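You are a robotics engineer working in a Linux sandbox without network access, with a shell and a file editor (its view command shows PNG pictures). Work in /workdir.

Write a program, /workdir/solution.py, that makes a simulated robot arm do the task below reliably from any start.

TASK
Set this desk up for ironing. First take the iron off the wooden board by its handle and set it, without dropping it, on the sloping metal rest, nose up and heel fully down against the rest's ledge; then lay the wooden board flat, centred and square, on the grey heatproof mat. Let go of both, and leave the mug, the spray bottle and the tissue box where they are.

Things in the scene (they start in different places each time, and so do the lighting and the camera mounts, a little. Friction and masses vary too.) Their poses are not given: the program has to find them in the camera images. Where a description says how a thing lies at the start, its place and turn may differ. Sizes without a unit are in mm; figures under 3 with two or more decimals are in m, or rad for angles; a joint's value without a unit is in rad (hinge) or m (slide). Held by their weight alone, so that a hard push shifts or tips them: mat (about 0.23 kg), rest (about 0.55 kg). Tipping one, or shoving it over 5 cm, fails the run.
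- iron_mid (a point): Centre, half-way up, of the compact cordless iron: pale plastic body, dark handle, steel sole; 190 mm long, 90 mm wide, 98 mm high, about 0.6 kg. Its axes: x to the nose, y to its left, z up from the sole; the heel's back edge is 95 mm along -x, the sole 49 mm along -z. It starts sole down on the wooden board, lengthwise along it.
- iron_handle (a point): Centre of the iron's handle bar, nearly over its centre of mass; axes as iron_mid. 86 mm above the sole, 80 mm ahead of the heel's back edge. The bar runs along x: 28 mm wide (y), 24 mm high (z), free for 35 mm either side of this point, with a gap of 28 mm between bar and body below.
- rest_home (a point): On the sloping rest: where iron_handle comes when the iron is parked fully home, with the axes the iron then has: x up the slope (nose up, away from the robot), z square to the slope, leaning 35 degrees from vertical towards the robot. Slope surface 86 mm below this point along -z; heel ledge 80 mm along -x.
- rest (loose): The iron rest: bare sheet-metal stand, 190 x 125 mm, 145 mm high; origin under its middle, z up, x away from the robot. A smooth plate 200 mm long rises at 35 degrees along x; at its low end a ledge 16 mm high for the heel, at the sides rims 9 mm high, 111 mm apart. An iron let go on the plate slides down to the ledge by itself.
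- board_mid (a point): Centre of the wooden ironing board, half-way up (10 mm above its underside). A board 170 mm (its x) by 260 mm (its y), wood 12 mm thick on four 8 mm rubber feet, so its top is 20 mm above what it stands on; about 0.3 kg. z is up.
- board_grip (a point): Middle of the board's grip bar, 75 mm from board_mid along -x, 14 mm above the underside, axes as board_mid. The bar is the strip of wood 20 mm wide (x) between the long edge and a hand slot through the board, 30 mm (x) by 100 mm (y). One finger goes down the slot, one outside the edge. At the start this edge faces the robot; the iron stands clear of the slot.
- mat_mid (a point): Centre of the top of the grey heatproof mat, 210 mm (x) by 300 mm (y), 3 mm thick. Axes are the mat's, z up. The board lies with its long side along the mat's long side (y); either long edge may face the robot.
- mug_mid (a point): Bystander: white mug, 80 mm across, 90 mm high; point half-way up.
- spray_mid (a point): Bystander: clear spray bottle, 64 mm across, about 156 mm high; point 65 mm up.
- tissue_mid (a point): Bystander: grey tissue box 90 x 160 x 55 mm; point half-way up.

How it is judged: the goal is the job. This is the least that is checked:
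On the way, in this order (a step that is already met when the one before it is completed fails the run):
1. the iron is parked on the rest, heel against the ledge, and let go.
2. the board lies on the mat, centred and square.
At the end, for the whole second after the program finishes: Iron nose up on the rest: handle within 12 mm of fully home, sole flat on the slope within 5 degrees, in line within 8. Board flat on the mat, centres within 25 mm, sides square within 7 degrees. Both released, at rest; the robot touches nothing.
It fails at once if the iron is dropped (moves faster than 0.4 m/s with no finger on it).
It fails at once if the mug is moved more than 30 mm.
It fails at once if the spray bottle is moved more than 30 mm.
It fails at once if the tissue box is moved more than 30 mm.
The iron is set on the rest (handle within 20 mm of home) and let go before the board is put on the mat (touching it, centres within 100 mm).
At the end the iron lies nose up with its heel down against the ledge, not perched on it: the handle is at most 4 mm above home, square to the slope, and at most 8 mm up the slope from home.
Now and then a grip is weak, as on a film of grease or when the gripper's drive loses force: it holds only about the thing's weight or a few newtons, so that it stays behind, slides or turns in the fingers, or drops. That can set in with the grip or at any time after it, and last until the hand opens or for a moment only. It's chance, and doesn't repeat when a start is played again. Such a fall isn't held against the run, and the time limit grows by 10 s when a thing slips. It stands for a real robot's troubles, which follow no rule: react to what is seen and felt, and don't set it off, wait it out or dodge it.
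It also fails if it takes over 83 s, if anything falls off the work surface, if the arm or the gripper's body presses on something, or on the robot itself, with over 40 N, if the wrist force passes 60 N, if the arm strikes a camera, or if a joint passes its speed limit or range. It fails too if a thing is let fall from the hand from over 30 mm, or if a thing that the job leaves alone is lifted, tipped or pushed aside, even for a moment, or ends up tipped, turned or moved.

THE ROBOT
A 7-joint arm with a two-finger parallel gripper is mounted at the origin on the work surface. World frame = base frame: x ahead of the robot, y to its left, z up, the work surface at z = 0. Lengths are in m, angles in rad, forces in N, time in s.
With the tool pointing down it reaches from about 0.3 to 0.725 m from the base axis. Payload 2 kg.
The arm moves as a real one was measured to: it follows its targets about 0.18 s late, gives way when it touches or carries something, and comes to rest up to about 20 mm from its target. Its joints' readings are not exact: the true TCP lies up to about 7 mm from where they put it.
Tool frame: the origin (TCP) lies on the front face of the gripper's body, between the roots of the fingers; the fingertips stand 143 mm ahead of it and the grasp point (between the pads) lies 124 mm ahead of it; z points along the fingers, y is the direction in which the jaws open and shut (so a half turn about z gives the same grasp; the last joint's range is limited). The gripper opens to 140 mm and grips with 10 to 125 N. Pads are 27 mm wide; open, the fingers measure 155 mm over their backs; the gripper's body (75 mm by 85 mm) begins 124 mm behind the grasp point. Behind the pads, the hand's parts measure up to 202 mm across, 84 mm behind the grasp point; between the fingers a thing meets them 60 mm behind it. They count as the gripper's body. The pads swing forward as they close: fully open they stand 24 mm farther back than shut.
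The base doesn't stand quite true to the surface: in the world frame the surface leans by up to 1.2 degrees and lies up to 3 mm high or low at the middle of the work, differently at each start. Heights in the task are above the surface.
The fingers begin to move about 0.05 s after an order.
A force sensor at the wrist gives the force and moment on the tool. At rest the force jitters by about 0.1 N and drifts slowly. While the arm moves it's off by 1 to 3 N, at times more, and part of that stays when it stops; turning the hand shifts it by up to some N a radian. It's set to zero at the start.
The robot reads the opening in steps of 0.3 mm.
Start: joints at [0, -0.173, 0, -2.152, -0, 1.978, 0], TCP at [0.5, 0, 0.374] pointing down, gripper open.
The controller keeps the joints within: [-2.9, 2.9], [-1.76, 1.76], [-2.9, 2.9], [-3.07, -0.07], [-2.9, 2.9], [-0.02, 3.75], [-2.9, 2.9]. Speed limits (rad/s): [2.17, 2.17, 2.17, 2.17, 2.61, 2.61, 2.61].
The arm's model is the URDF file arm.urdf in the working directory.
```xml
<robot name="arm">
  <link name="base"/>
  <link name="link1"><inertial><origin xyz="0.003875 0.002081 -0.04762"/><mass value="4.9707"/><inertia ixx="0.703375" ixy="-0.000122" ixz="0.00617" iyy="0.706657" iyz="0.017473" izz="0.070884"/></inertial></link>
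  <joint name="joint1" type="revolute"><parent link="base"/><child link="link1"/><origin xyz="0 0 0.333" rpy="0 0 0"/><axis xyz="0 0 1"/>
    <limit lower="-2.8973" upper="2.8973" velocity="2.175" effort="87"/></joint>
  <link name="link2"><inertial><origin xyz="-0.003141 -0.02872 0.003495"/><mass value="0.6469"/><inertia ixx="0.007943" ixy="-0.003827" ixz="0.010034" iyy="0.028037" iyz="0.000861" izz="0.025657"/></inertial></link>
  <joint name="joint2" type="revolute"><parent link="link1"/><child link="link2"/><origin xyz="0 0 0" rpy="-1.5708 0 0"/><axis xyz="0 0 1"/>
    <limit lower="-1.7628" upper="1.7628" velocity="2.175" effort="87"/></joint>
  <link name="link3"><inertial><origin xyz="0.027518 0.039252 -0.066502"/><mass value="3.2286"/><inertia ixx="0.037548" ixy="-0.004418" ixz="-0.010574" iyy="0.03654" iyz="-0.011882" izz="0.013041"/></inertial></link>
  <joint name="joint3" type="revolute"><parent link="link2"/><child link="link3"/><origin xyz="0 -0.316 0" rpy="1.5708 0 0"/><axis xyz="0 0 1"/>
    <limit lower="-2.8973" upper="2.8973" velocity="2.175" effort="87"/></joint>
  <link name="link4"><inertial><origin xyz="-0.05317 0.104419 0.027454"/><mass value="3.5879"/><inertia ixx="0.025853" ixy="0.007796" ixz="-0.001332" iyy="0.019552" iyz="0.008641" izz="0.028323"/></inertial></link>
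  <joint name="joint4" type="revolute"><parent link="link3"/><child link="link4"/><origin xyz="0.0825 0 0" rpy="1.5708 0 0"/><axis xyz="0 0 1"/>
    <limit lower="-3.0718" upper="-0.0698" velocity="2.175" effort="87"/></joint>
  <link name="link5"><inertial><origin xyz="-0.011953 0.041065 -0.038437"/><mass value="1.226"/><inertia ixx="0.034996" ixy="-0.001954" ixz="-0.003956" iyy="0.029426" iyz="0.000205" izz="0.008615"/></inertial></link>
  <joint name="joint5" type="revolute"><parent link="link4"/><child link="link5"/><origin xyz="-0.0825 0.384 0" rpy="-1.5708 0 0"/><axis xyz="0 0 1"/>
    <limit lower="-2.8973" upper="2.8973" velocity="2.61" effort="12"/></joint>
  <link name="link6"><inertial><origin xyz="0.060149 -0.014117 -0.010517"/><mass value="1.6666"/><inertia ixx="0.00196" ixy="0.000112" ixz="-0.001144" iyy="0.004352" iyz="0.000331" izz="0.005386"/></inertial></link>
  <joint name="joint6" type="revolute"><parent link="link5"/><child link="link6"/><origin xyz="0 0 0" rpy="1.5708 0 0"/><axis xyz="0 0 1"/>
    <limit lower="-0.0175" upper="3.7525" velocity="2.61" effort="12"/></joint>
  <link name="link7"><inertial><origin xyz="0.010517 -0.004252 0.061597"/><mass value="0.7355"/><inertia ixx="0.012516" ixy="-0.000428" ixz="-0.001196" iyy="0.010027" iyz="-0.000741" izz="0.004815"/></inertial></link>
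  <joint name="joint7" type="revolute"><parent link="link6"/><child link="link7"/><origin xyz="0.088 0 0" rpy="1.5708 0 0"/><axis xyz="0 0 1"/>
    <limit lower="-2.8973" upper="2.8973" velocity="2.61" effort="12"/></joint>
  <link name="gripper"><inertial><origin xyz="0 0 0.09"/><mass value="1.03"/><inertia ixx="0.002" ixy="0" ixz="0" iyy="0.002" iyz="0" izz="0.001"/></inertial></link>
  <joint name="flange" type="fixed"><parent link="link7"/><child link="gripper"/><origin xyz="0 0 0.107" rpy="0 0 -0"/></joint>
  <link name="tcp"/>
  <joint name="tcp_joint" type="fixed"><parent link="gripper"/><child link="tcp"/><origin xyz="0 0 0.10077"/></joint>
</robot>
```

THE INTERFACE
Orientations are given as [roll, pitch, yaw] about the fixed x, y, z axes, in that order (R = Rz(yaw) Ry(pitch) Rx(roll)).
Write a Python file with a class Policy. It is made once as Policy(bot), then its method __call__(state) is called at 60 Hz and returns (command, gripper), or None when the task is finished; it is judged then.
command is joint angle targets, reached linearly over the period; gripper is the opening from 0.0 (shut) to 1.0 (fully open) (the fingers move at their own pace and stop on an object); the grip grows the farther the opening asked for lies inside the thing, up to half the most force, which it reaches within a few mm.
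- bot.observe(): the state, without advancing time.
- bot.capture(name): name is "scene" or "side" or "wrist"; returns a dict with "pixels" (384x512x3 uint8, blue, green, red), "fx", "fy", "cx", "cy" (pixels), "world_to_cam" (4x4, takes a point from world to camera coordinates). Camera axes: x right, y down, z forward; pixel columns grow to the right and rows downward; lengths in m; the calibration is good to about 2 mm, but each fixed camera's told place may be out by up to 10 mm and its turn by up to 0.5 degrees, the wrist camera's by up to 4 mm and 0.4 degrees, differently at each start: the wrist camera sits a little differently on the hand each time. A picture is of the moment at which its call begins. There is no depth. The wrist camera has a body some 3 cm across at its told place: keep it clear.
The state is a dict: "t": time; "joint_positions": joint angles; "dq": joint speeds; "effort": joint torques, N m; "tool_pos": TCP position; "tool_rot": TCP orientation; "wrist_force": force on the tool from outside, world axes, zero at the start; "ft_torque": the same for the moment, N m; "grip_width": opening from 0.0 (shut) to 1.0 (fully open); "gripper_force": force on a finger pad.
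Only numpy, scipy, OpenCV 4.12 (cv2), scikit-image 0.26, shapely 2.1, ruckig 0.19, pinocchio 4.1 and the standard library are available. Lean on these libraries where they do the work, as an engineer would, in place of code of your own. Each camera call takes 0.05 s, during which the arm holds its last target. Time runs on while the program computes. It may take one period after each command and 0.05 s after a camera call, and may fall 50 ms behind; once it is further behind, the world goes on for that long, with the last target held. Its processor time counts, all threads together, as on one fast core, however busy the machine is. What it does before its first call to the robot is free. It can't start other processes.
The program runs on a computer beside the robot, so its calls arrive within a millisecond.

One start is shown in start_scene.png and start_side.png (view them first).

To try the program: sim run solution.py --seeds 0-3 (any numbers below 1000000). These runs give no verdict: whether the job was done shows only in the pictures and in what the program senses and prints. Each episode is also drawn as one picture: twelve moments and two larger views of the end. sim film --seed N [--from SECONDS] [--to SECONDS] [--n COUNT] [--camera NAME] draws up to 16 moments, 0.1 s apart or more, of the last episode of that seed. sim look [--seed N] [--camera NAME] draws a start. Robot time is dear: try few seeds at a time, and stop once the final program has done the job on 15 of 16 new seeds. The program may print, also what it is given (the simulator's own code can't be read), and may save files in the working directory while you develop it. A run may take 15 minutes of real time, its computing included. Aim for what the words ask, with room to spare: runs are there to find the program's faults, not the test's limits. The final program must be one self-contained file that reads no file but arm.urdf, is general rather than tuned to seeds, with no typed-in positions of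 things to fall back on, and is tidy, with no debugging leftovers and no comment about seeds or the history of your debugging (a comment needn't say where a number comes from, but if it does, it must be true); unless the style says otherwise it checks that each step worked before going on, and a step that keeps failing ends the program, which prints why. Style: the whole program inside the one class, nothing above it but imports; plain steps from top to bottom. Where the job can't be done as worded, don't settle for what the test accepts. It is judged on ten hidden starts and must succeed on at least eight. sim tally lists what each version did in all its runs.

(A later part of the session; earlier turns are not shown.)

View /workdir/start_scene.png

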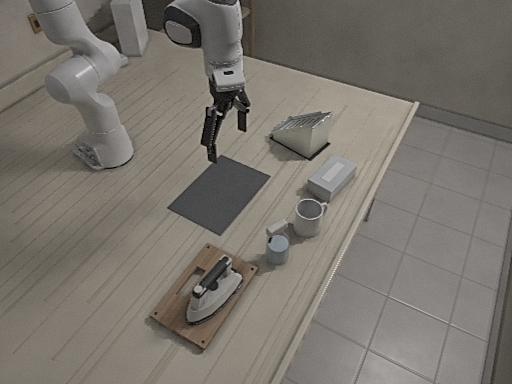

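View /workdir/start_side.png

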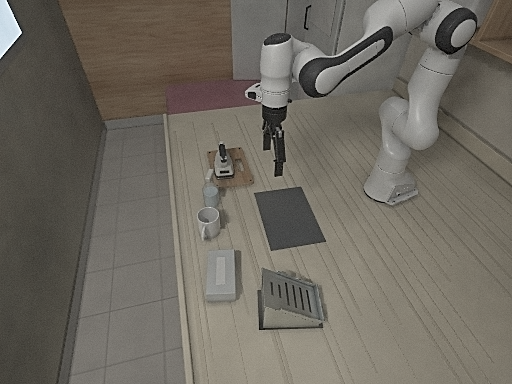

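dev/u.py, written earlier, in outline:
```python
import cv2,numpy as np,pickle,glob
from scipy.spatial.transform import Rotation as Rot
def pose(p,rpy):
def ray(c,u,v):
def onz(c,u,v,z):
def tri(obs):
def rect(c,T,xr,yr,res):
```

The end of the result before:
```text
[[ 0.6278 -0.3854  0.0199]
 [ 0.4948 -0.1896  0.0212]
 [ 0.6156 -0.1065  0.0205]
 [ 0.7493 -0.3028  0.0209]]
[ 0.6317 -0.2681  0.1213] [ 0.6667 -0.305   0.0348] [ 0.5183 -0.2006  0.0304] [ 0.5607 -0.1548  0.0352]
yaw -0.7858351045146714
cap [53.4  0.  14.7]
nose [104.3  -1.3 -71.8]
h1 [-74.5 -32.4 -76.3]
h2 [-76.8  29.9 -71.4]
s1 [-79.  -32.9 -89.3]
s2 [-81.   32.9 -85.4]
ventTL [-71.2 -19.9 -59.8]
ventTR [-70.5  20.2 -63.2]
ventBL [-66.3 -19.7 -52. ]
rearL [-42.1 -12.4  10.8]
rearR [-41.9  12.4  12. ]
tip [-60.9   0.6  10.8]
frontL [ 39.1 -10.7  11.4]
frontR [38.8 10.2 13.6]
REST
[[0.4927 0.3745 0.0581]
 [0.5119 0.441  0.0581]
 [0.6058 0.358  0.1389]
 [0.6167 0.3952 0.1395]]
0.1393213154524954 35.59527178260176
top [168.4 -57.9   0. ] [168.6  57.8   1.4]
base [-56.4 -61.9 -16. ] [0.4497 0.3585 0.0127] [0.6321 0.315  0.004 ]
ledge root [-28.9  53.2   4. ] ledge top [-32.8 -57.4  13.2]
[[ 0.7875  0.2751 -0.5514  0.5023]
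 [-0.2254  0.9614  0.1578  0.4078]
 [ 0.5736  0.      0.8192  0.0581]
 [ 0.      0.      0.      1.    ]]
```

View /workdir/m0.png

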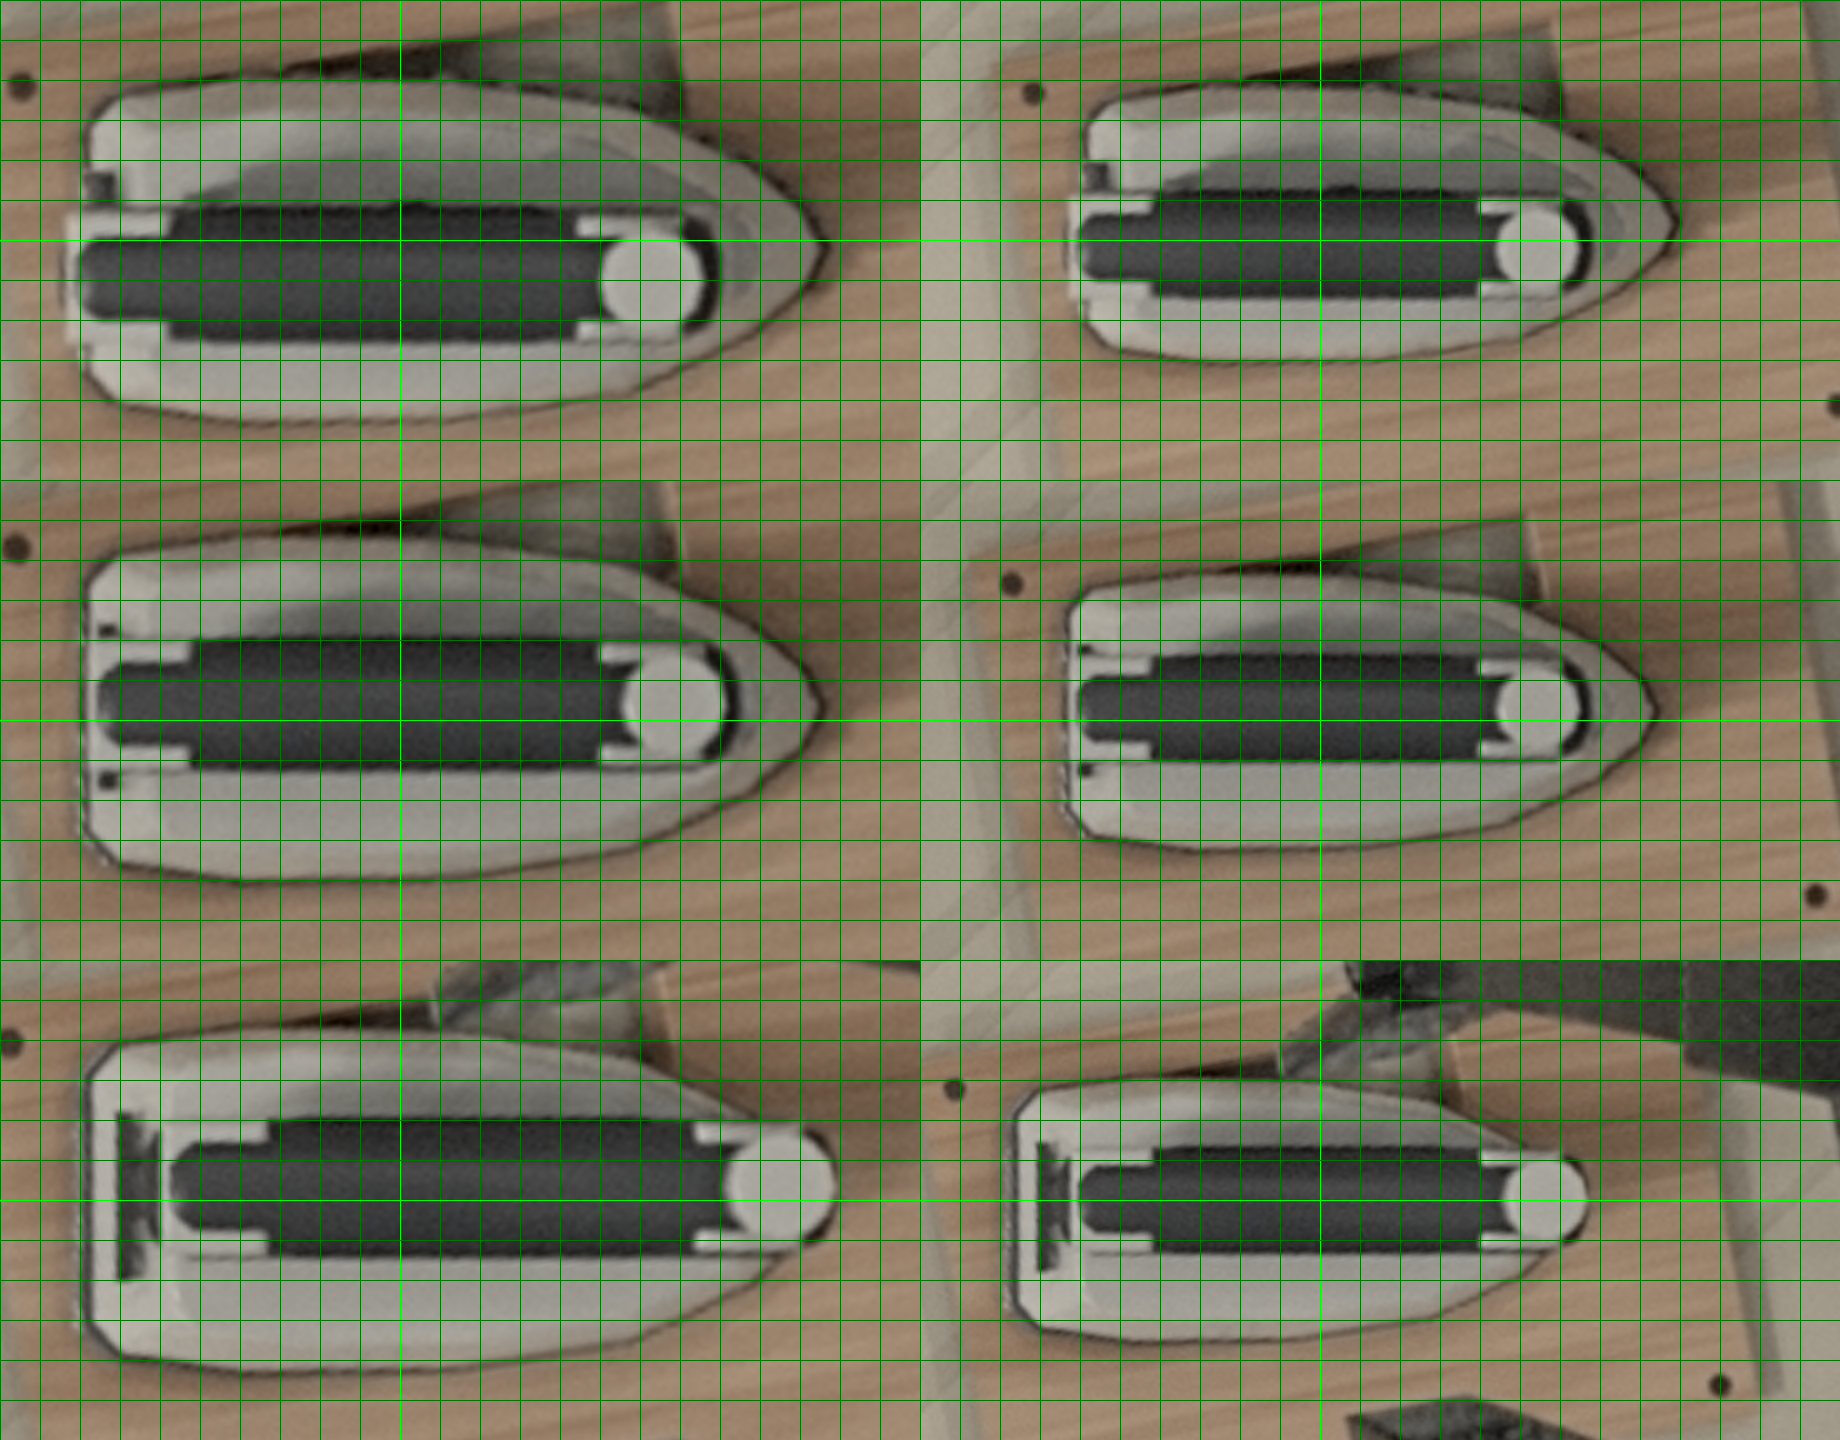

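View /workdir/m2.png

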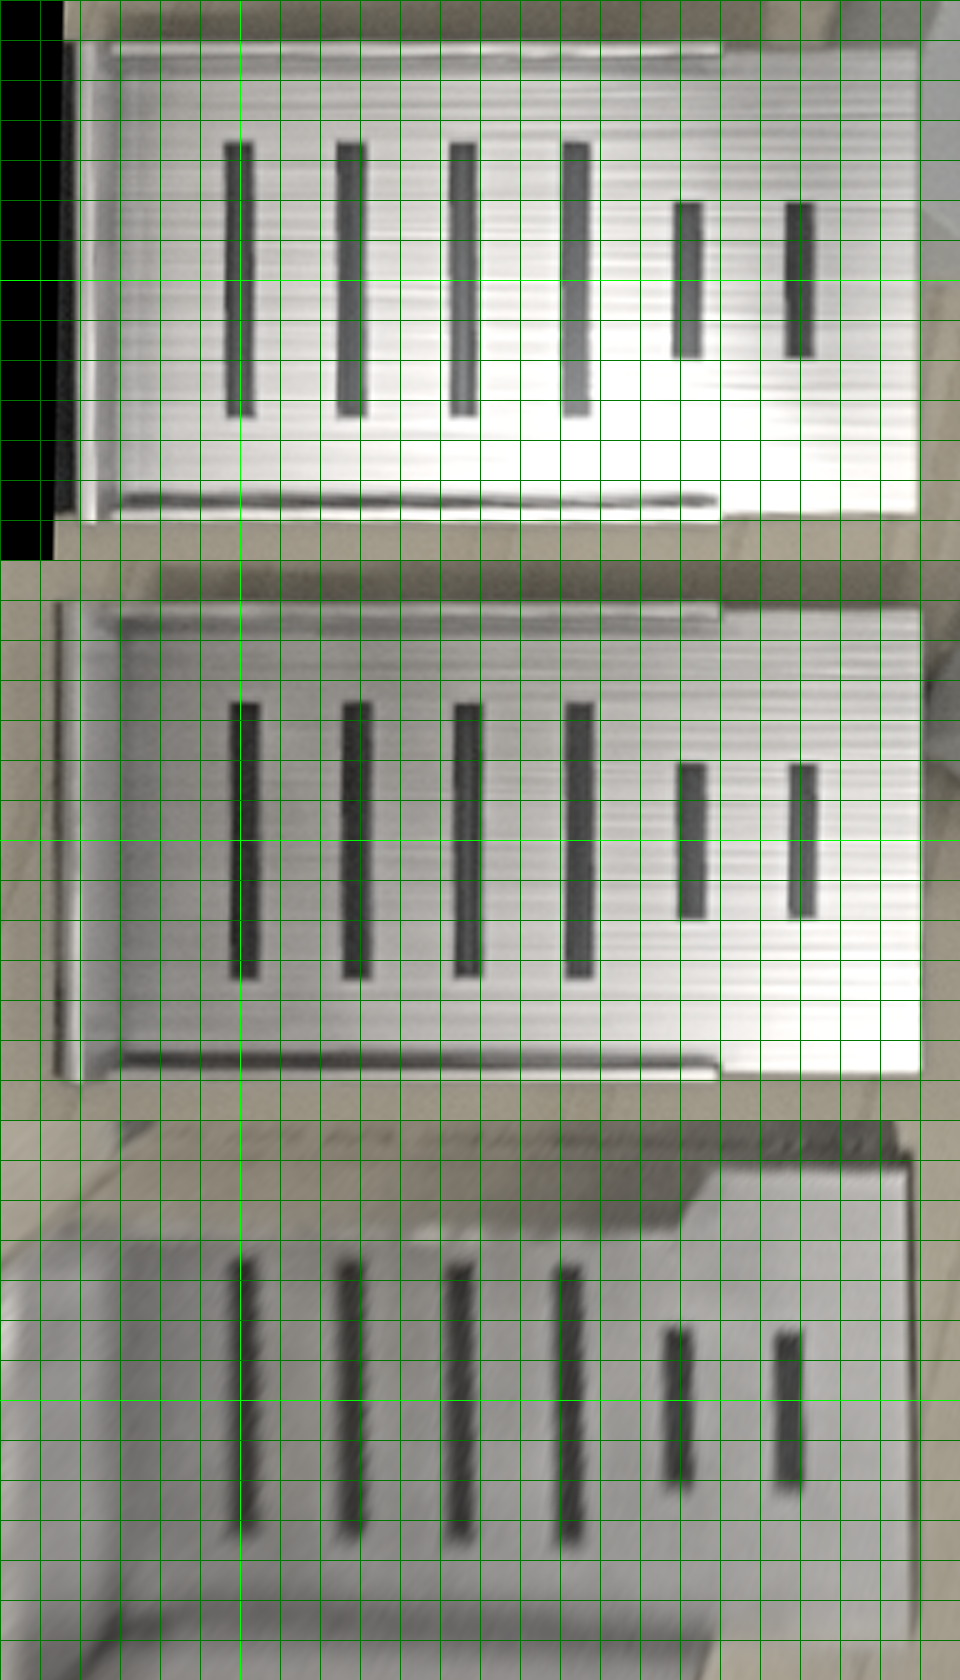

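```bash
cd /workdir; cat > solution.py <<'E'
from collections import deque
from itertools import product

import cv2
import numpy as np
import pinocchio as pin
from scipy.ndimage import convolve1d


class Policy:
    """Parks the iron on its rest, then lays the board on the mat.

    Things are found by fitting edge models to wrist pictures and are set down by touch.
    Poses are 4x4 matrices, lengths are in m. The frames are:
      hand   at the grasp point, jaws along y, z up the fingers towards the wrist
      iron   at the middle of the handle, x to the nose, z up from the sole
      rest   on the surface below the foot of the ledge, x away from the robot, z up
      board  at the middle of its top, grip bar towards -x
      mat    at the middle of its top, long side along y
    The steps are generators that yield once per control period. A step that fails raises
    RuntimeError.
    """

    RATE = 60
    TRIES = 4

    # The arm follows late and stops short, so a PI loop compares it with a delayed reference.
    LAG_PERIODS = 14
    GAIN_P, GAIN_I = 0.6, 3.0
    JOINT_SPEED = 1.4
    MAX_TWIST = 2.78          # hand yaw from the arm's heading, within the last joint's range
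    MAX_FORCE = 25.0
    FULL_OPENING = 0.140

    SLOPE = np.radians(35)
    LEDGE_HEIGHT = 0.030
    HEEL, SOLE = 0.080, 0.086  # behind and below the middle of the handle
    LEAN = np.radians(15)     # hand leans to the iron's nose, so it tilts less at the rest
    HANDLE_WIDTH, BAR_WIDTH = 0.028, 0.020
    BOARD_TOP, BAR_OFFSET = 0.020, 0.075
    FINGERTIP = 0.019         # beyond the grasp point
    CLEAR_HEIGHT = 0.26       # of the grasp point, for an empty hand to pass over everything

    # Standard deviations (x, y, z, roll, pitch, yaw) by which a fit may leave its guess.
    LEVEL = np.array([0.03, 0.03, 0.01, 0.002, 0.002, 0.2])
    LOOSE = np.array([0.03, 0.03, 0.02, 0.03, 0.1, 0.2])
    GOOD_MATCH = 0.55         # share of a model's edge points that must be found

    def __init__(self, bot):
        self.bot = bot
        self.arm = pin.buildModelFromUrdf("arm.urdf")
        self.arm_data = self.arm.createData()
        self.tcp = self.arm.getFrameId("tcp")
        self.tcp_to_hand = self.pose(z=0.124, roll=np.pi)
        self.rest_to_ledge = self.pose(z=self.LEDGE_HEIGHT, pitch=-self.SLOPE)
        self.rest_to_home = self.rest_to_ledge @ self.pose(x=self.HEEL, z=self.SOLE)
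        self.models = self.edge_models()

        self.state = bot.observe()
        self.reference = np.array(self.state["joint_positions"])
        self.past_references = deque([self.reference] * self.LAG_PERIODS, self.LAG_PERIODS)
        self.forces = deque(maxlen=8)
        self.integral = np.zeros(7)
        self.integrating = True
        self.opening = self.FULL_OPENING
        self.held_width = None    # width of what the fingers should be holding
        self.in_hand = None       # its pose in the hand frame
        self.seen = {}            # latest pose of each thing
        self.steps = self.job()

    def __call__(self, state):
        self.state = state
        self.forces.append(state["wrist_force"])
        try:
            next(self.steps)
        except StopIteration:
            return None
        except RuntimeError as why:
            self.say(f"stopping: {why}")
            return None
        self.past_references.append(self.reference)
        error = self.past_references[0] - state["joint_positions"]
        if self.integrating:
            self.integral = np.clip(self.integral + self.GAIN_I * error / self.RATE, -0.15, 0.15)
        command = self.reference + self.GAIN_P * error + self.integral
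        command = np.clip(command, self.arm.lowerPositionLimit + 0.03,
                          self.arm.upperPositionLimit - 0.03)
        return command, self.opening / self.FULL_OPENING

    # ------------------------------------------------------------------ the job

    def job(self):
        yield from self.survey("mat", "board", "rest")
        self.seen["iron"] = self.seen["board"] @ self.pose(z=self.SOLE, yaw=self.quarter_turn())
        yield from self.persist("park the iron", self.park_iron)
        yield from self.persist("lay the board on the mat", self.lay_board)
        self.say("the desk is set up")

    def persist(self, what, step):
        for _ in range(self.TRIES):
            try:
                return (yield from step())
            except RuntimeError as why:
                self.say(f"a try to {what} failed: {why}")
                yield from self.let_go()
        raise RuntimeError(f"could not {what} in {self.TRIES} tries")

    def survey(self, *names):
        """Look over the desk from high up, then to either side, until all are found."""
        missing = set(names)
        for roll in (0.0, 0.3, -0.3):
            yield from self.move(self.pose(0.54, 0.3 * roll, 0.50, roll, -0.12), speed=0.4)
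            yield from self.wait(0.3)
            shot = self.shoot()
            missing = {name for name in missing if not self.find(name, shot)}
            if not missing:
                return
        raise RuntimeError(f"cannot find the {' or the '.join(sorted(missing))}")

    def park_iron(self):
        # Measure the rest. After a failed try the iron may be lying on it and hiding it.
        rest_seen = yield from self.look_at_rest()
        if not rest_seen and self.find("iron", self.shoot(), self.home()) and self.parked():
            return

        # Find the iron and grip its handle.
        yield from self.locate("iron", yaw=self.yaw(self.seen["iron"]))
        grip = self.pose(z=-0.005, pitch=self.LEAN)
        self.opening = 0.070
        yield from self.move(self.seen["iron"] @ self.pose(z=0.075) @ grip)
        yield from self.wait(0.3)
        if not self.find("iron", self.shoot(), self.seen["iron"]):
            raise RuntimeError("lost sight of the iron")
        iron = self.seen["iron"]
        yield from self.move(iron @ self.pose(z=0.04) @ grip, iron @ grip, speed=0.08, limit=10)
        yield from self.wait(0.4)
        yield from self.grip(self.HANDLE_WIDTH, np.linalg.inv(grip))

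        # It travels low over the mat's near half, and comes onto the rest from the side.
        home, mat = self.home(), self.seen["mat"]
        side = np.sign((np.linalg.inv(home) @ mat)[1, 3])
        above = home @ self.pose(x=0.014, z=0.035)
        beside = above @ self.pose(y=0.15 * side)
        lifted = iron @ self.pose(z=0.04)
        over_mat = self.pose(mat[0, 3] - 0.06, mat[1, 3], mat[2, 3] + self.SOLE + 0.055,
                             yaw=self.yaw(home))
        drawn_in = self.shifted(lifted, x=min(0.0, over_mat[0, 3] - lifted[0, 3]))
        on_rest = np.linalg.norm(iron[:3, 3] - home[:3, 3]) < 0.12
        way_back = [above, beside, over_mat] if on_rest else []
        try:
            yield from self.carry(lifted, speed=0.1)
            yield from self.check_hold("iron")
            if not on_rest:
                yield from self.carry(drawn_in, over_mat, beside)
                way_back = [over_mat]
                yield from self.check_hold("iron")
            way_back = [above, beside, over_mat]
            yield from self.carry(above, speed=0.18)
            yield from self.check_hold("iron")

            # Lower the sole onto the plate, then slide the heel down to the ledge.
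            yield from self.carry(home @ self.pose(x=0.014, z=0.014), speed=0.06)
            yield from self.wait(0.4)
            yield from self.touch(-home[:3, 2], 0.026, force=3.5)
            self.measure_hold("iron")
            if not self.parked(up_slope=0.025):
                raise RuntimeError("the sole is not down on the plate")
            yield from self.touch(-home[:3, 0], 0.026, force=3.5)
            self.measure_hold("iron")
            if not self.parked():
                raise RuntimeError("the heel is not against the ledge")
        except RuntimeError as why:
            self.say(f"trouble with the iron: {why}")
            yield from self.put_down("iron", way_back)
            raise

        # Let go and see that it has stayed.
        yield from self.let_go()
        yield from self.wait(0.3)
        if not (self.find("iron", self.shoot(), home) and self.parked()):
            raise RuntimeError("the iron is not home after letting go")
        self.say("the iron is parked")

    def lay_board(self):
        # Measure the mat and the board.
        turn = self.quarter_turn()
        yield from self.locate("mat", yaw=self.yaw(self.seen["mat"]) + turn)
        yield from self.locate("board", yaw=self.yaw(self.seen["board"]) + turn)

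        # One finger goes down the slot, one outside the edge, until they feel the surface.
        grip = self.pose(x=-self.BAR_OFFSET, z=self.FINGERTIP - self.BOARD_TOP, yaw=turn)
        self.opening = 0.043
        yield from self.move(self.seen["board"] @ self.pose(z=0.12) @ grip,
                             self.seen["board"] @ self.pose(z=0.05) @ grip)
        yield from self.wait(0.3)
        self.find("board", self.shoot(), self.seen["board"])
        board = self.seen["board"]
        yield from self.move(board @ self.pose(z=0.03) @ grip, speed=0.06)
        yield from self.wait(0.4)
        felt = yield from self.touch(-board[:3, 2], 0.045, force=4.0, speed=0.025)
        if not felt or self.hand()[2, 3] > (board @ grip)[2, 3] + 0.011:
            raise RuntimeError("the fingers did not get down beside the grip bar")
        yield from self.move(self.shifted(self.hand(), z=0.003))
        yield from self.grip(self.BAR_WIDTH, np.linalg.inv(self.hand()) @ board)

        # Lift it, draw it in towards the robot while squaring it, and bring it over the mat.
        laid = self.seen["mat"] @ self.pose(z=self.BOARD_TOP)
        lifted, above = self.shifted(board, z=0.03), self.shifted(laid, z=0.03)
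        drawn_in = self.pose(min(board[0, 3], laid[0, 3]) - 0.03, board[1, 3],
                             max(lifted[2, 3], above[2, 3]), yaw=self.yaw(laid))
        try:
            yield from self.carry(lifted, speed=0.08)
            yield from self.check_hold("board")
            yield from self.carry(drawn_in, above, speed=0.18)
            yield from self.check_hold("board")
            yield from self.carry(self.shifted(laid, z=0.016), speed=0.06)
            yield from self.wait(0.4)
            if not (yield from self.touch(-laid[:3, 2], 0.035, force=4.5)):
                raise RuntimeError("the board did not come down on the mat")
        except RuntimeError as why:
            self.say(f"trouble with the board: {why}")
            yield from self.put_down("board", [])
            raise

        # Let go and see how it lies.
        yield from self.let_go()
        yield from self.locate("board", yaw=self.yaw(laid) + turn)
        if not self.find("mat", self.shoot(), self.seen["mat"]):
            raise RuntimeError("cannot see the mat round the board")
        off = np.linalg.inv(self.seen["mat"]) @ self.seen["board"]
        distance, skew = np.hypot(off[0, 3], off[1, 3]), abs(np.degrees(self.yaw(off)))
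        self.say(f"the board is {1000 * distance:.0f} mm off centre, {skew:.1f} degrees off square")
        if distance > 0.012 or skew > 3.5:
            raise RuntimeError("the board is not centred and square")

    def home(self):
        return self.seen["rest"] @ self.rest_to_home

    def parked(self, up_slope=0.006):
        """Whether the iron, as last seen, lies flat between the rims and near the ledge."""
        off = np.linalg.inv(self.home()) @ self.seen["iron"]
        x, y, z = off[:3, 3]
        tilt, skew = np.degrees([np.arccos(min(off[2, 2], 1.0)), abs(self.yaw(off))])
        self.say(f"iron from home: {1000 * x:.1f} mm up the slope, {1000 * y:.1f} mm aside, "
                 f"{1000 * z:.1f} mm above, tilted {tilt:.1f} and turned {skew:.1f} degrees")
        return -0.012 < x < up_slope and abs(y) < 0.010 and z < 0.005 and tilt < 4 and skew < 6

    def quarter_turn(self):
        """The yaw from the board's x to its long side that twists the wrist least."""
        return np.copysign(np.pi / 2, -self.twist(self.seen["board"]))

    # ------------------------------------------------------------------ handling

    def grip(self, width, in_hand):
        self.integrating = False
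        self.opening = 0.0
        yield from self.wait_for_fingers()
        self.stay()
        self.integrating = True
        if abs(self.gap() - width) > 0.006:
            raise RuntimeError(f"the fingers closed to {1000 * self.gap():.0f} mm")
        self.held_width, self.in_hand = self.gap(), in_hand

    def carry(self, *poses, speed=0.28):
        """Move the held thing through poses of its own."""
        to_hand = np.linalg.inv(self.in_hand)
        yield from self.move(*[pose @ to_hand for pose in poses], speed=speed, limit=18)

    def measure_hold(self, name):
        """See how the held thing sits in the hand now. False if it is not found there."""
        shot, hand = self.shoot(), self.hand()
        match, pose = self.fit(name, shot, hand @ self.in_hand, self.LOOSE)
        if match < self.GOOD_MATCH:
            slips = [self.pose(x=x, z=z, pitch=pitch) for x, z, pitch in
                     product((-0.015, 0, 0.015), (0, -0.02), np.radians([-15, 0, 15, 30]))]
            match, pose = max((self.fit(name, shot, hand @ slip @ self.in_hand, self.LOOSE)
                               for slip in slips), key=lambda fit: fit[0])
        found = match >= self.GOOD_MATCH
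        if found:
            self.in_hand = np.linalg.inv(hand) @ pose
        self.seen[name] = hand @ self.in_hand
        return found

    def check_hold(self, name):
        yield from self.wait(0.25)
        before = self.in_hand
        if not self.measure_hold(name):
            raise RuntimeError(f"cannot see the {name} in the hand")
        change = np.linalg.inv(before) @ self.in_hand
        shift, turn = np.linalg.norm(change[:3, 3]), np.linalg.norm(pin.log3(change[:3, :3]))
        if shift > 0.014 or turn > np.radians(8):
            raise RuntimeError(f"the {name} has moved {1000 * shift:.0f} mm and "
                               f"{np.degrees(turn):.0f} degrees in the fingers")

    def put_down(self, name, way_back):
        """After trouble: if the thing is still between the fingers, set it down safely."""
        self.held_width = None
        yield from self.wait(0.4)
        self.measure_hold(name)
        if self.gap() > 0.008:
            if way_back:
                yield from self.carry(*way_back)
                yield from self.wait(0.3)
            reach = self.hand()[2, 3] - self.seen["mat"][2, 3]
            yield from self.touch(np.array([0, 0, -1.0]), reach, force=5.0, speed=0.03)
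            self.measure_hold(name)

    def let_go(self):
        """Open a little and draw the fingers straight back."""
        self.held_width = None
        self.integrating = False
        if self.opening == 0.0:
            self.opening = self.gap() + 0.024
        yield from self.wait_for_fingers()
        self.stay()
        self.integrating = True
        hand = self.hand()
        if hand[2, 3] < self.CLEAR_HEIGHT - 0.02:
            yield from self.move(hand @ self.pose(z=0.08), speed=0.15)
        self.opening = self.FULL_OPENING if hand[2, 3] > 0.07 else self.opening

    def wait_for_fingers(self):
        gaps = deque(maxlen=10)
        for period in range(2 * self.RATE):
            yield
            gaps.append(self.gap())
            if period > 15 and np.ptp(gaps) < 0.0005:
                return

    def gap(self):
        return self.state["grip_width"] * self.FULL_OPENING

    # ------------------------------------------------------------------ moving

    def move(self, *poses, speed=0.35, limit=MAX_FORCE):
        """Take the hand along straight lines through the poses, rounding the corners."""
        for self.reference in self.plan(poses, speed, ramp=0.5):
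            yield from self.tick(limit)

    def touch(self, direction, distance, force, speed=0.015):
        """Creep along a direction until the wrist feels that much resistance, if it does."""
        free = self.force()
        goal = self.shifted(self.hand(self.reference), *(direction * distance))
        path = self.plan([goal], speed, ramp=0.2)
        for self.reference in [*path, *[path[-1]] * self.LAG_PERIODS]:
            yield from self.tick()
            if (free - self.force()) @ direction > force:
                self.stay()
                yield from self.wait(0.25)
                return True
        return False

    def wait(self, seconds):
        for _ in range(round(seconds * self.RATE)):
            yield from self.tick()

    def tick(self, limit=MAX_FORCE):
        """Let one period pass, watching for a collision or a lost grip."""
        yield
        if self.held_width and abs(self.gap() - self.held_width) > 0.005:
            raise RuntimeError("it is slipping out of the fingers")
        if np.linalg.norm(self.force()) > limit:
            self.stay()
            self.integral /= 2
            self.forces.clear()
            raise RuntimeError("the hand has run into something")

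    def stay(self):
        """Make the arm's present place its reference."""
        self.reference = np.array(self.state["joint_positions"])
        self.past_references.extend([self.reference] * self.LAG_PERIODS)

    def force(self):
        return np.sum(self.forces, axis=0) / self.forces.maxlen

    def plan(self, poses, speed, ramp):
        """Joint references, one per period, within the hand's and the joints' speeds."""
        joints, times = [self.reference], [0.0]
        start = self.coordinates(self.hand(self.reference))
        for end in map(self.coordinates, poses):
            length = np.linalg.norm(end[:3] - start[:3])
            count = 1 + int(max(length / 0.02, np.abs(end[3:] - start[3:]).max() / 0.08))
            for point in np.linspace(start, end, count + 1)[1:]:
                joints.append(self.solve(self.pose(*point), joints[-1]))
                turn = np.abs(joints[-1] - joints[-2]).max()
                times.append(times[-1] + max(length / count / speed, turn / self.JOINT_SPEED))
            start = end
        clock = np.arange(-ramp / 2, times[-1] + ramp / 2 + 1 / self.RATE, 1 / self.RATE)
        path = np.column_stack([np.interp(clock, times, q) for q in np.transpose(joints)])
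        window = np.hanning(2 * round(ramp * self.RATE / 2) + 1)
        return convolve1d(path, window / window.sum(), axis=0, mode="nearest")

    def solve(self, goal, joints):
        """Inverse kinematics near the given joints, keeping the third joint as it is."""
        goal = goal @ np.linalg.inv(self.tcp_to_hand)
        joints, free = joints.copy(), [0, 1, 3, 4, 5, 6]
        for _ in range(20):
            tcp = self.hand(joints) @ np.linalg.inv(self.tcp_to_hand)
            error = np.r_[goal[:3, 3] - tcp[:3, 3], pin.log3(goal[:3, :3] @ tcp[:3, :3].T)]
            if np.abs(error).max() < 1e-4:
                if np.all((joints > self.arm.lowerPositionLimit + 0.03)
                          & (joints < self.arm.upperPositionLimit - 0.03)):
                    return joints
                break
            jacobian = pin.computeFrameJacobian(self.arm, self.arm_data, joints, self.tcp,
                                                pin.LOCAL_WORLD_ALIGNED)[:, free]
            joints[free] += np.clip(np.linalg.lstsq(jacobian, error, rcond=1e-3)[0], -0.2, 0.2)
        raise RuntimeError(f"{np.round(goal[:3, 3], 2)} is out of reach")

    def hand(self, joints=None):
        joints = np.asarray(self.state["joint_positions"] if joints is None else joints)
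        pin.framesForwardKinematics(self.arm, self.arm_data, joints)
        return self.arm_data.oMf[self.tcp].homogeneous @ self.tcp_to_hand

    def coordinates(self, pose):
        """x, y, z, roll, pitch, yaw, with the yaw unwrapped the way the wrist can turn."""
        roll, pitch, _ = pin.rpy.matrixToRpy(pose[:3, :3])
        twist = np.clip(self.twist(pose), -self.MAX_TWIST, self.MAX_TWIST)
        return np.r_[pose[:3, 3], roll, pitch, np.arctan2(pose[1, 3], pose[0, 3]) + twist]

    def twist(self, pose):
        """A pose's yaw from the heading in which the arm reaches it."""
        return (self.yaw(pose) - np.arctan2(pose[1, 3], pose[0, 3]) + np.pi) % (2 * np.pi) - np.pi

    # ------------------------------------------------------------------ seeing

    def go_to_view(self, view):
        hand = self.hand(self.reference)
        rise = min(self.CLEAR_HEIGHT, view[2, 3]) - hand[2, 3]
        yield from self.move(*([self.shifted(hand, z=rise)] if rise > 0.02 else []), view)
        self.opening = self.FULL_OPENING
        yield from self.wait_for_fingers()

    def look_at_rest(self):
        """The hand takes the attitude it will park the iron in, so camera errors cancel."""
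        yield from self.go_to_view(self.home() @ self.pose(0.08, 0, 0.09, pitch=self.LEAN))
        return self.find("rest", self.shoot(), self.seen["rest"])

    def locate(self, name, yaw):
        """Measure a thing from above where it was last seen, searching if it is not there."""
        for searched in (False, True):
            x, y, z = self.seen[name][:3, 3]
            height = max(self.CLEAR_HEIGHT, z + 0.13) if name == "iron" else 0.30
            yield from self.go_to_view(self.pose(x, y, height, yaw=yaw) @ self.pose(x=0.04))
            if self.find(name, self.shoot(), self.seen[name]):
                return
            if not searched:
                yield from self.survey(name)
        raise RuntimeError(f"cannot make out the {name} from close by")

    def shoot(self):
        """A wrist picture: for each thing, a blend of colours in which its model is dark."""
        picture = self.bot.capture("wrist")
        self.state = self.bot.observe()
        pixels = cv2.GaussianBlur(picture["pixels"].astype(np.float32), (0, 0), 0.7)
        blue, green, red = cv2.split(pixels)
        grey = (blue + green + red) / 3
        lens = np.array([[picture["fx"], 0, picture["cx"]],
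                         [0, picture["fy"], picture["cy"]], [0, 0, 1]])
        return {"projection": lens @ np.asarray(picture["world_to_cam"])[:3],
                "iron": grey, "rest": grey, "board": 3 * (green - red),
                "mat": red - blue + grey / 2}

    def find(self, name, shot, guess=None):
        """Fit the thing's model at every likely place; note the best, if it is good."""
        spread = self.LOOSE if name == "iron" else self.LEVEL
        guesses = ([] if guess is None else [guess]) + self.guesses(name, shot)
        match, pose = max((self.fit(name, shot, start, spread) for start in guesses),
                          key=lambda fit: fit[0], default=(0.0, None))
        if match >= self.GOOD_MATCH:
            self.seen[name] = pose
        return match >= self.GOOD_MATCH

    def guesses(self, name, shot):
        """Poses suggested by dark patches the size of the thing or of a mark on it."""
        if name == "mat":
            return self.patches(shot, name, 0.003, (0.27, 0.33), (0.18, 0.24))
        if name == "board":
            return self.patches(shot, name, self.BOARD_TOP, (0.23, 0.30), (0.15, 0.21))
        if name == "rest":
            slots = [(self.rest_to_ledge @ self.pose(x=x))[:3, 3] for x in (0.058, 0.086)]
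            return [patch @ self.pose(*-slot) for slot in slots for patch in
                    self.patches(shot, name, slot[2], (0.055, 0.085), (0.001, 0.014))]
        return [patch @ self.pose(yaw=turn, pitch=pitch) @ self.pose(x=0.009, z=-0.010)
                for height, pitch in ((0.106, 0.0), (0.16, -self.SLOPE))
                for patch in self.patches(shot, name, height, (0.07, 0.135), (0.018, 0.05))
                for turn in (np.pi / 2, -np.pi / 2)]

    def patches(self, shot, name, height, lengths, widths):
        """Level poses of dark oblongs at a height in reach: long side y, x away from the robot."""
        cell, corner, size = 0.002, np.array([0.2, -0.65]), (350, 650)
        plane = np.array([[cell, 0, corner[0]], [0, cell, corner[1]], [0, 0, height], [0, 0, 1]])
        image = shot[name]
        plan = cv2.warpPerspective(image, shot["projection"] @ plane, size, borderValue=1000,
                                   flags=cv2.INTER_LINEAR | cv2.WARP_INVERSE_MAP)
        found = []
        for level in np.linspace(*np.percentile(image[::4, ::4], [0.5, 99.5]), 18)[1:-1]:
            mask = (plan < level).astype(np.uint8)
            for outline in cv2.findContours(mask, cv2.RETR_LIST, cv2.CHAIN_APPROX_SIMPLE)[0]:
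                centre, (a, b), angle = cv2.minAreaRect(outline)
                if not (lengths[0] < cell * max(a, b) < lengths[1]
                        and widths[0] < cell * min(a, b) < widths[1]):
                    continue
                x, y = corner + cell * np.array(centre)
                if all(np.hypot(x - other[0, 3], y - other[1, 3]) > 0.006 for other in found):
                    patch = self.pose(x, y, height, yaw=np.radians(angle + 90 * (a > b)))
                    found.append(patch @ self.pose(yaw=np.pi * (patch[0, 0] < 0)))
        return found

    def fit(self, name, shot, pose, spread):
        """Pull a model onto the picture's edges. Returns the share matched and the pose."""
        points, tangents = self.models[name]
        moved = np.zeros(6)
        for reach in (12, 12, 8, 5, 3, 3, 2, 2):
            # Project each edge point and the direction in which the picture should brighten.
            camera = shot["projection"] @ pose
            projected = points @ camera[:, :3].T + camera[:, 3]
            pixel = projected[:, :2] / projected[:, 2:]
            to_pixel = (camera[:2, :3] - pixel[:, :, None] * camera[2, :3]) / projected[:, 2:, None]
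            along = np.einsum("nij,nj->ni", to_pixel, tangents)
            normal = along[:, ::-1] * [-1, 1] / np.linalg.norm(along, axis=1, keepdims=True)

            # Find the steepest rise along that direction, to a fraction of a pixel.
            offsets = np.arange(-reach - 1, reach + 1.1, 0.5)
            line = (pixel[:, None] + offsets[:, None] * normal[:, None]).astype(np.float32)
            profile = cv2.remap(shot[name], line, None, cv2.INTER_LINEAR, borderValue=np.nan)
            rise = np.nan_to_num(profile[:, 2:] - profile[:, :-2])
            nearness = np.exp(-0.7 * (offsets[2:-2] / reach) ** 2)
            best = 1 + np.argmax(rise[:, 1:-1] * nearness, axis=1)
            before, peak, after = (rise[np.arange(len(rise)), best + k] for k in (-1, 0, 1))
            fraction = (after - before) / np.maximum(2 * peak - before - after, 1e-3) / 4
            miss = offsets[1 + best] + np.clip(fraction, -0.5, 0.5)
            edge = peak > 5

            # Take a Gauss-Newton step that pays little heed to outliers.
            slope = np.einsum("ni,nij->nj", normal, to_pixel)
            jacobian = np.hstack([slope, np.cross(points, slope)])
            step = np.zeros(6)
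            for _ in range(3):
                weighted = jacobian.T * edge / (1 + ((miss - jacobian @ step) * 4 / reach) ** 2)
                step = np.linalg.solve(weighted @ jacobian + np.diag(spread ** -2),
                                       weighted @ miss - moved / spread ** 2)
            moved += step
            pose = pose @ pin.exp6(step).homogeneous
        return np.mean(edge & (np.abs(miss) < 1.0)), pose

    def edge_models(self):
        """For each thing, edge points and their directions, with the dark side on the left."""
        def edges(spacing, *lines):
            points, tangents = [], []
            for line in lines:
                for a, b in zip(np.array(line[:-1], float), np.array(line[1:], float)):
                    length = np.linalg.norm(b - a)
                    count = max(1, round(length / spacing))
                    points += [(a + (b - a) * (k + 0.5) / count) / 1000 for k in range(count)]
                    tangents += [(b - a) / length] * count
            return np.array(points), np.array(tangents)

        def oblong(x, half_x, half_y):
            return [(x + a * half_x, b * half_y, 0)
                    for a, b in ((1, 1), (-1, 1), (-1, -1), (1, -1), (1, 1))]

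        def both_sides(line):
            return line, [(x, -y, z) for x, y, z in reversed(line)]

        # The outlines are in mm.
        slots = [oblong(30 + 28 * k, 3.6, 34.5 if k < 4 else 19.5) for k in range(6)]
        points, tangents = edges(7, *slots)
        rotation, origin = self.rest_to_ledge[:3, :3], self.rest_to_ledge[:3, 3]
        skirt = [(x, y, -72) for x, y in ((-77, 0), (-77, 31), (-70, 38.5), (-40, 42), (10, 41.2),
                                          (35, 38), (58, 32.5), (87, 20), (103, 3))]
        handle = [(39, 13.5, 2), (-42, 13.5, 2)]
        tongue = [(-42, 13, 12), (-42, 8.5, 12), (-56, 8.5, 12), (-60.5, 4, 12), (-61, 0, 12)]
        cap = [(53.5 + 10.3 * np.cos(a), 10.3 * np.sin(a), 15) for a in np.linspace(4.2, 2.1, 6)]
        return {"mat": edges(10, oblong(0, 105, 150)),
                "board": edges(8, oblong(0, 85, 130)),
                "rest": (points @ rotation.T + origin, tangents @ rotation.T),
                "iron": edges(4, *both_sides(skirt), *both_sides(handle), *both_sides(tongue), cap)}

    # ------------------------------------------------------------------ small helpers

    @staticmethod
    def pose(x=0.0, y=0.0, z=0.0, roll=0.0, pitch=0.0, yaw=0.0):
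        return pin.SE3(pin.rpy.rpyToMatrix(roll, pitch, yaw), np.array([x, y, z], float)).homogeneous

    def shifted(self, pose, x=0.0, y=0.0, z=0.0):
        """The pose moved along the world's axes."""
        return self.pose(x, y, z) @ pose

    @staticmethod
    def yaw(pose):
        return np.arctan2(pose[1, 0], pose[0, 0])

    def say(self, text):
        print(f"{self.state['t']:5.1f} s  {text}")
E
cat > dev/off.py <<'E'
import sys,os;sys.path.insert(0,'/workdir');sys.path.insert(0,'/workdir/dev');os.chdir('/workdir')
from u import *
import time,solution,pinocchio as pin
class Bot:
    c=None
    def observe(s): return s.c['st'] if s.c else {'joint_positions':np.array([0,-.173,0,-2.152,0,1.978,0]),'t':0}
    def capture(s,n): return s.c
bot=Bot();P=solution.Policy(bot)
def shot(c): bot.c=c;return P.shoot()
def co(T): return np.r_[T[:3,3]*1000,np.degrees(pin.rpy.matrixToRpy(T[:3,:3]))].round(1)
def best(n,sh,guess=None):
    g=([] if guess is None else [guess])+P.guesses(n,sh);r=sorted([P.fit(n,sh,x,P.LOOSE if n=='iron' else P.LEVEL) for x in g],key=lambda r:-r[0]);return r
def draw(im,sh,n,T,s=1,col=(0,255,0)):
    p=np.c_[P.models[n][0],np.ones(len(P.models[n][0]))]@(sh['projection']@T).T
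    for u,v in ((p[:,:2]/p[:,2:]+.5)*s-.5): cv2.circle(im,(int(u*16),int(v*16)),12,col,-1,cv2.LINE_AA,4)
if __name__=='__main__':
    p,l=pickle.load(open(sorted(glob.glob('data/o_*'))[0],'rb'))
    for i,c in enumerate(p):
        sh=shot(c)
        for n in P.models:
            t=time.process_time();r=best(n,sh);t=time.process_time()-t
            if r: print(i,n,len(r),f'{t:.2f}s',round(r[0][0],2),co(r[0][1]),[round(x[0],2) for x in r[1:6]])
E
OMP_NUM_THREADS=1 python3 dev/off.py
```

```text
0 mat 1 0.03s 1.0 [528.3  90.9   6.    0.    0.   -5.4] []
0 board 3 0.04s 0.99 [ 630.  -244.5   26.5   -0.    -0.    34.3] [np.float64(0.02), np.float64(0.0)]
0 rest 31 0.20s 0.95 [469.7 412.6   3.3   0.    0.  -15.8] [np.float64(0.95), np.float64(0.89), np.float64(0.88), np.float64(0.86), np.float64(0.78)]
0 iron 32 0.21s 0.87 [ 602.4 -231.7  107.4   -0.1   -0.9  -45.1] [np.float64(0.64), np.float64(0.63), np.float64(0.58), np.float64(0.58), np.float64(0.51)]
1 mat 1 0.03s 0.11 [ 609.6 -270.6    2.9    0.    -0.    34.1] []
1 board 1 0.02s 0.98 [ 629.9 -248.6   27.8   -0.    -0.    34.3] []
1 rest 19 0.13s 0.26 [764.8 236.2 -13.    0.   -0.    8.7] [np.float64(0.24), np.float64(0.24), np.float64(0.2), np.float64(0.19), np.float64(0.19)]
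1 iron 46 0.26s 0.85 [ 602.2 -235.1  109.    -0.6   -1.2  -45.2] [np.float64(0.62), np.float64(0.46), np.float64(0.42), np.float64(0.26), np.float64(0.25)]
2 mat 1 0.03s 0.65 [533.6  94.2  15.7  -0.   -0.   -5.7] []
2 rest 18 0.10s 1.0 [478.6 414.3  10.6  -0.   -0.  -15.9] [np.float64(1.0), np.float64(0.79), np.float64(0.79), np.float64(0.79), np.float64(0.79)]
2 iron 24 0.12s 0.52 [ 778.5  544.6  176.3  -27.2  -11.5 -104.7] [np.float64(0.3), np.float64(0.27), np.float64(0.27), np.float64(0.25), np.float64(0.24)]
3 mat 2 0.03s 0.71 [537.1  93.6  13.   -0.   -0.   -5.5] [np.float64(0.71)]
3 rest 17 0.09s 1.0 [479.8 414.3  10.1  -0.   -0.  -15.9] [np.float64(1.0), np.float64(0.88), np.float64(0.88), np.float64(0.79), np.float64(0.79)]
3 iron 14 0.09s 0.31 [ 782.3  570.4  212.   -13.3  -41.  -162.4] [np.float64(0.27), np.float64(0.27), np.float64(0.21), np.float64(0.21), np.float64(0.17)]
4 rest 21 0.15s 0.98 [479.1 425.2   3.7   0.   -0.  -16.1] [np.float64(0.97), np.float64(0.97), np.float64(0.8), np.float64(0.8), np.float64(0.79)]
4 iron 28 0.14s 0.27 [470.7 433.3 151.1   4.4 -40.6 -70.6] [np.float64(0.24), np.float64(0.23), np.float64(0.23), np.float64(0.19), np.float64(0.19)]
5 board 2 0.03s 0.67 [ 620.3 -248.3   25.3    0.    -0.1   34.1] [np.float64(0.0)]
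5 rest 23 0.10s 0.33 [747.1 537.5   7.    0.    0.  -38.9] [np.float64(0.28), np.float64(0.26), np.float64(0.25), np.float64(0.22), np.float64(0.22)]
5 iron 66 0.24s 0.37 [ 886.1  -39.9   41.     2.5  -12.5 -160.2] [np.float64(0.36), np.float64(0.35), np.float64(0.33), np.float64(0.33), np.float64(0.28)]
6 board 3 0.03s 0.61 [ 617.3 -251.6   23.7   -0.    -0.    34.1] [np.float64(0.6), np.float64(0.0)]
6 rest 35 0.15s 0.3 [664.8 572.1 -25.7  -0.    0.   -8.7] [np.float64(0.27), np.float64(0.26), np.float64(0.26), np.float64(0.25), np.float64(0.25)]
6 iron 52 0.20s 0.49 [ 607.1 -213.5   79.1   -1.8   -3.   -48.2] [np.float64(0.44), np.float64(0.41), np.float64(0.34), np.float64(0.34), np.float64(0.33)]
7 board 1 0.02s 0.98 [ 623.9 -244.5   22.9   -0.    -0.    34.4] []
7 rest 20 0.10s 0.26 [ 561.  -385.3   -9.3   -0.    -0.    35.1] [np.float64(0.24), np.float64(0.22), np.float64(0.2), np.float64(0.19), np.float64(0.19)]
7 iron 66 0.23s 0.91 [ 595.1 -229.7  109.4    0.4   -0.4  -45.1] [np.float64(0.9), np.float64(0.54), np.float64(0.5), np.float64(0.5), np.float64(0.38)]
8 board 1 0.02s 1.0 [ 619.7 -247.4   22.5    0.     0.    34.4] []
8 rest 10 0.10s 0.28 [ 554.1 -279.4   21.8    0.     0.    44.7] [np.float64(0.27), np.float64(0.24), np.float64(0.2), np.float64(0.16), np.float64(0.15)]
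8 iron 56 0.23s 0.99 [ 591.8 -232.6  110.1   -0.1   -0.1  -45.2] [np.float64(0.98), np.float64(0.92), np.float64(0.63), np.float64(0.59), np.float64(0.54)]
9 board 2 0.03s 1.0 [ 621.5 -245.8   22.2   -0.    -0.    34.3] [np.float64(1.0)]
9 rest 11 0.07s 0.29 [ 547.4 -269.6   25.6   -0.     0.    44.6] [np.float64(0.25), np.float64(0.23), np.float64(0.2), np.float64(0.2), np.float64(0.13)]
9 iron 38 0.16s 0.92 [ 593.2 -230.3  109.6   -0.1   -0.7  -45.3] [np.float64(0.62), np.float64(0.5), np.float64(0.4), np.float64(0.29), np.float64(0.27)]
10 mat 2 0.02s 0.14 [ 656.7 -233.5    2.1   -0.     0.    36.2] [np.float64(0.11)]
10 board 1 0.02s 0.87 [ 618.3 -240.9   23.2   -0.     0.    34.1] []
10 rest 6 0.06s 0.27 [ 600.7 -689.4    0.6   -0.    -0.    49.6] [np.float64(0.26), np.float64(0.22), np.float64(0.22), np.float64(0.08), np.float64(0.05)]
10 iron 52 0.30s 0.81 [ 593.1 -227.9  110.7   -0.8   -2.   -45.6] [np.float64(0.46), np.float64(0.44), np.float64(0.36), np.float64(0.34), np.float64(0.33)]
11 mat 1 0.03s 0.14 [ 617.9 -249.1    7.7    0.     0.    35.6] []
11 board 1 0.02s 0.73 [ 621.7 -245.5   22.3    0.    -0.    34.3] []
11 rest 6 0.06s 0.25 [ 544.8 -299.5    5.3    0.    -0.    46. ] [np.float64(0.16), np.float64(0.1), np.float64(0.1), np.float64(0.02), np.float64(0.01)]
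11 iron 32 0.14s 0.94 [ 593.4 -230.1  110.2   -0.    -0.7  -45.1] [np.float64(0.56), np.float64(0.53), np.float64(0.34), np.float64(0.19), np.float64(0.18)]
```

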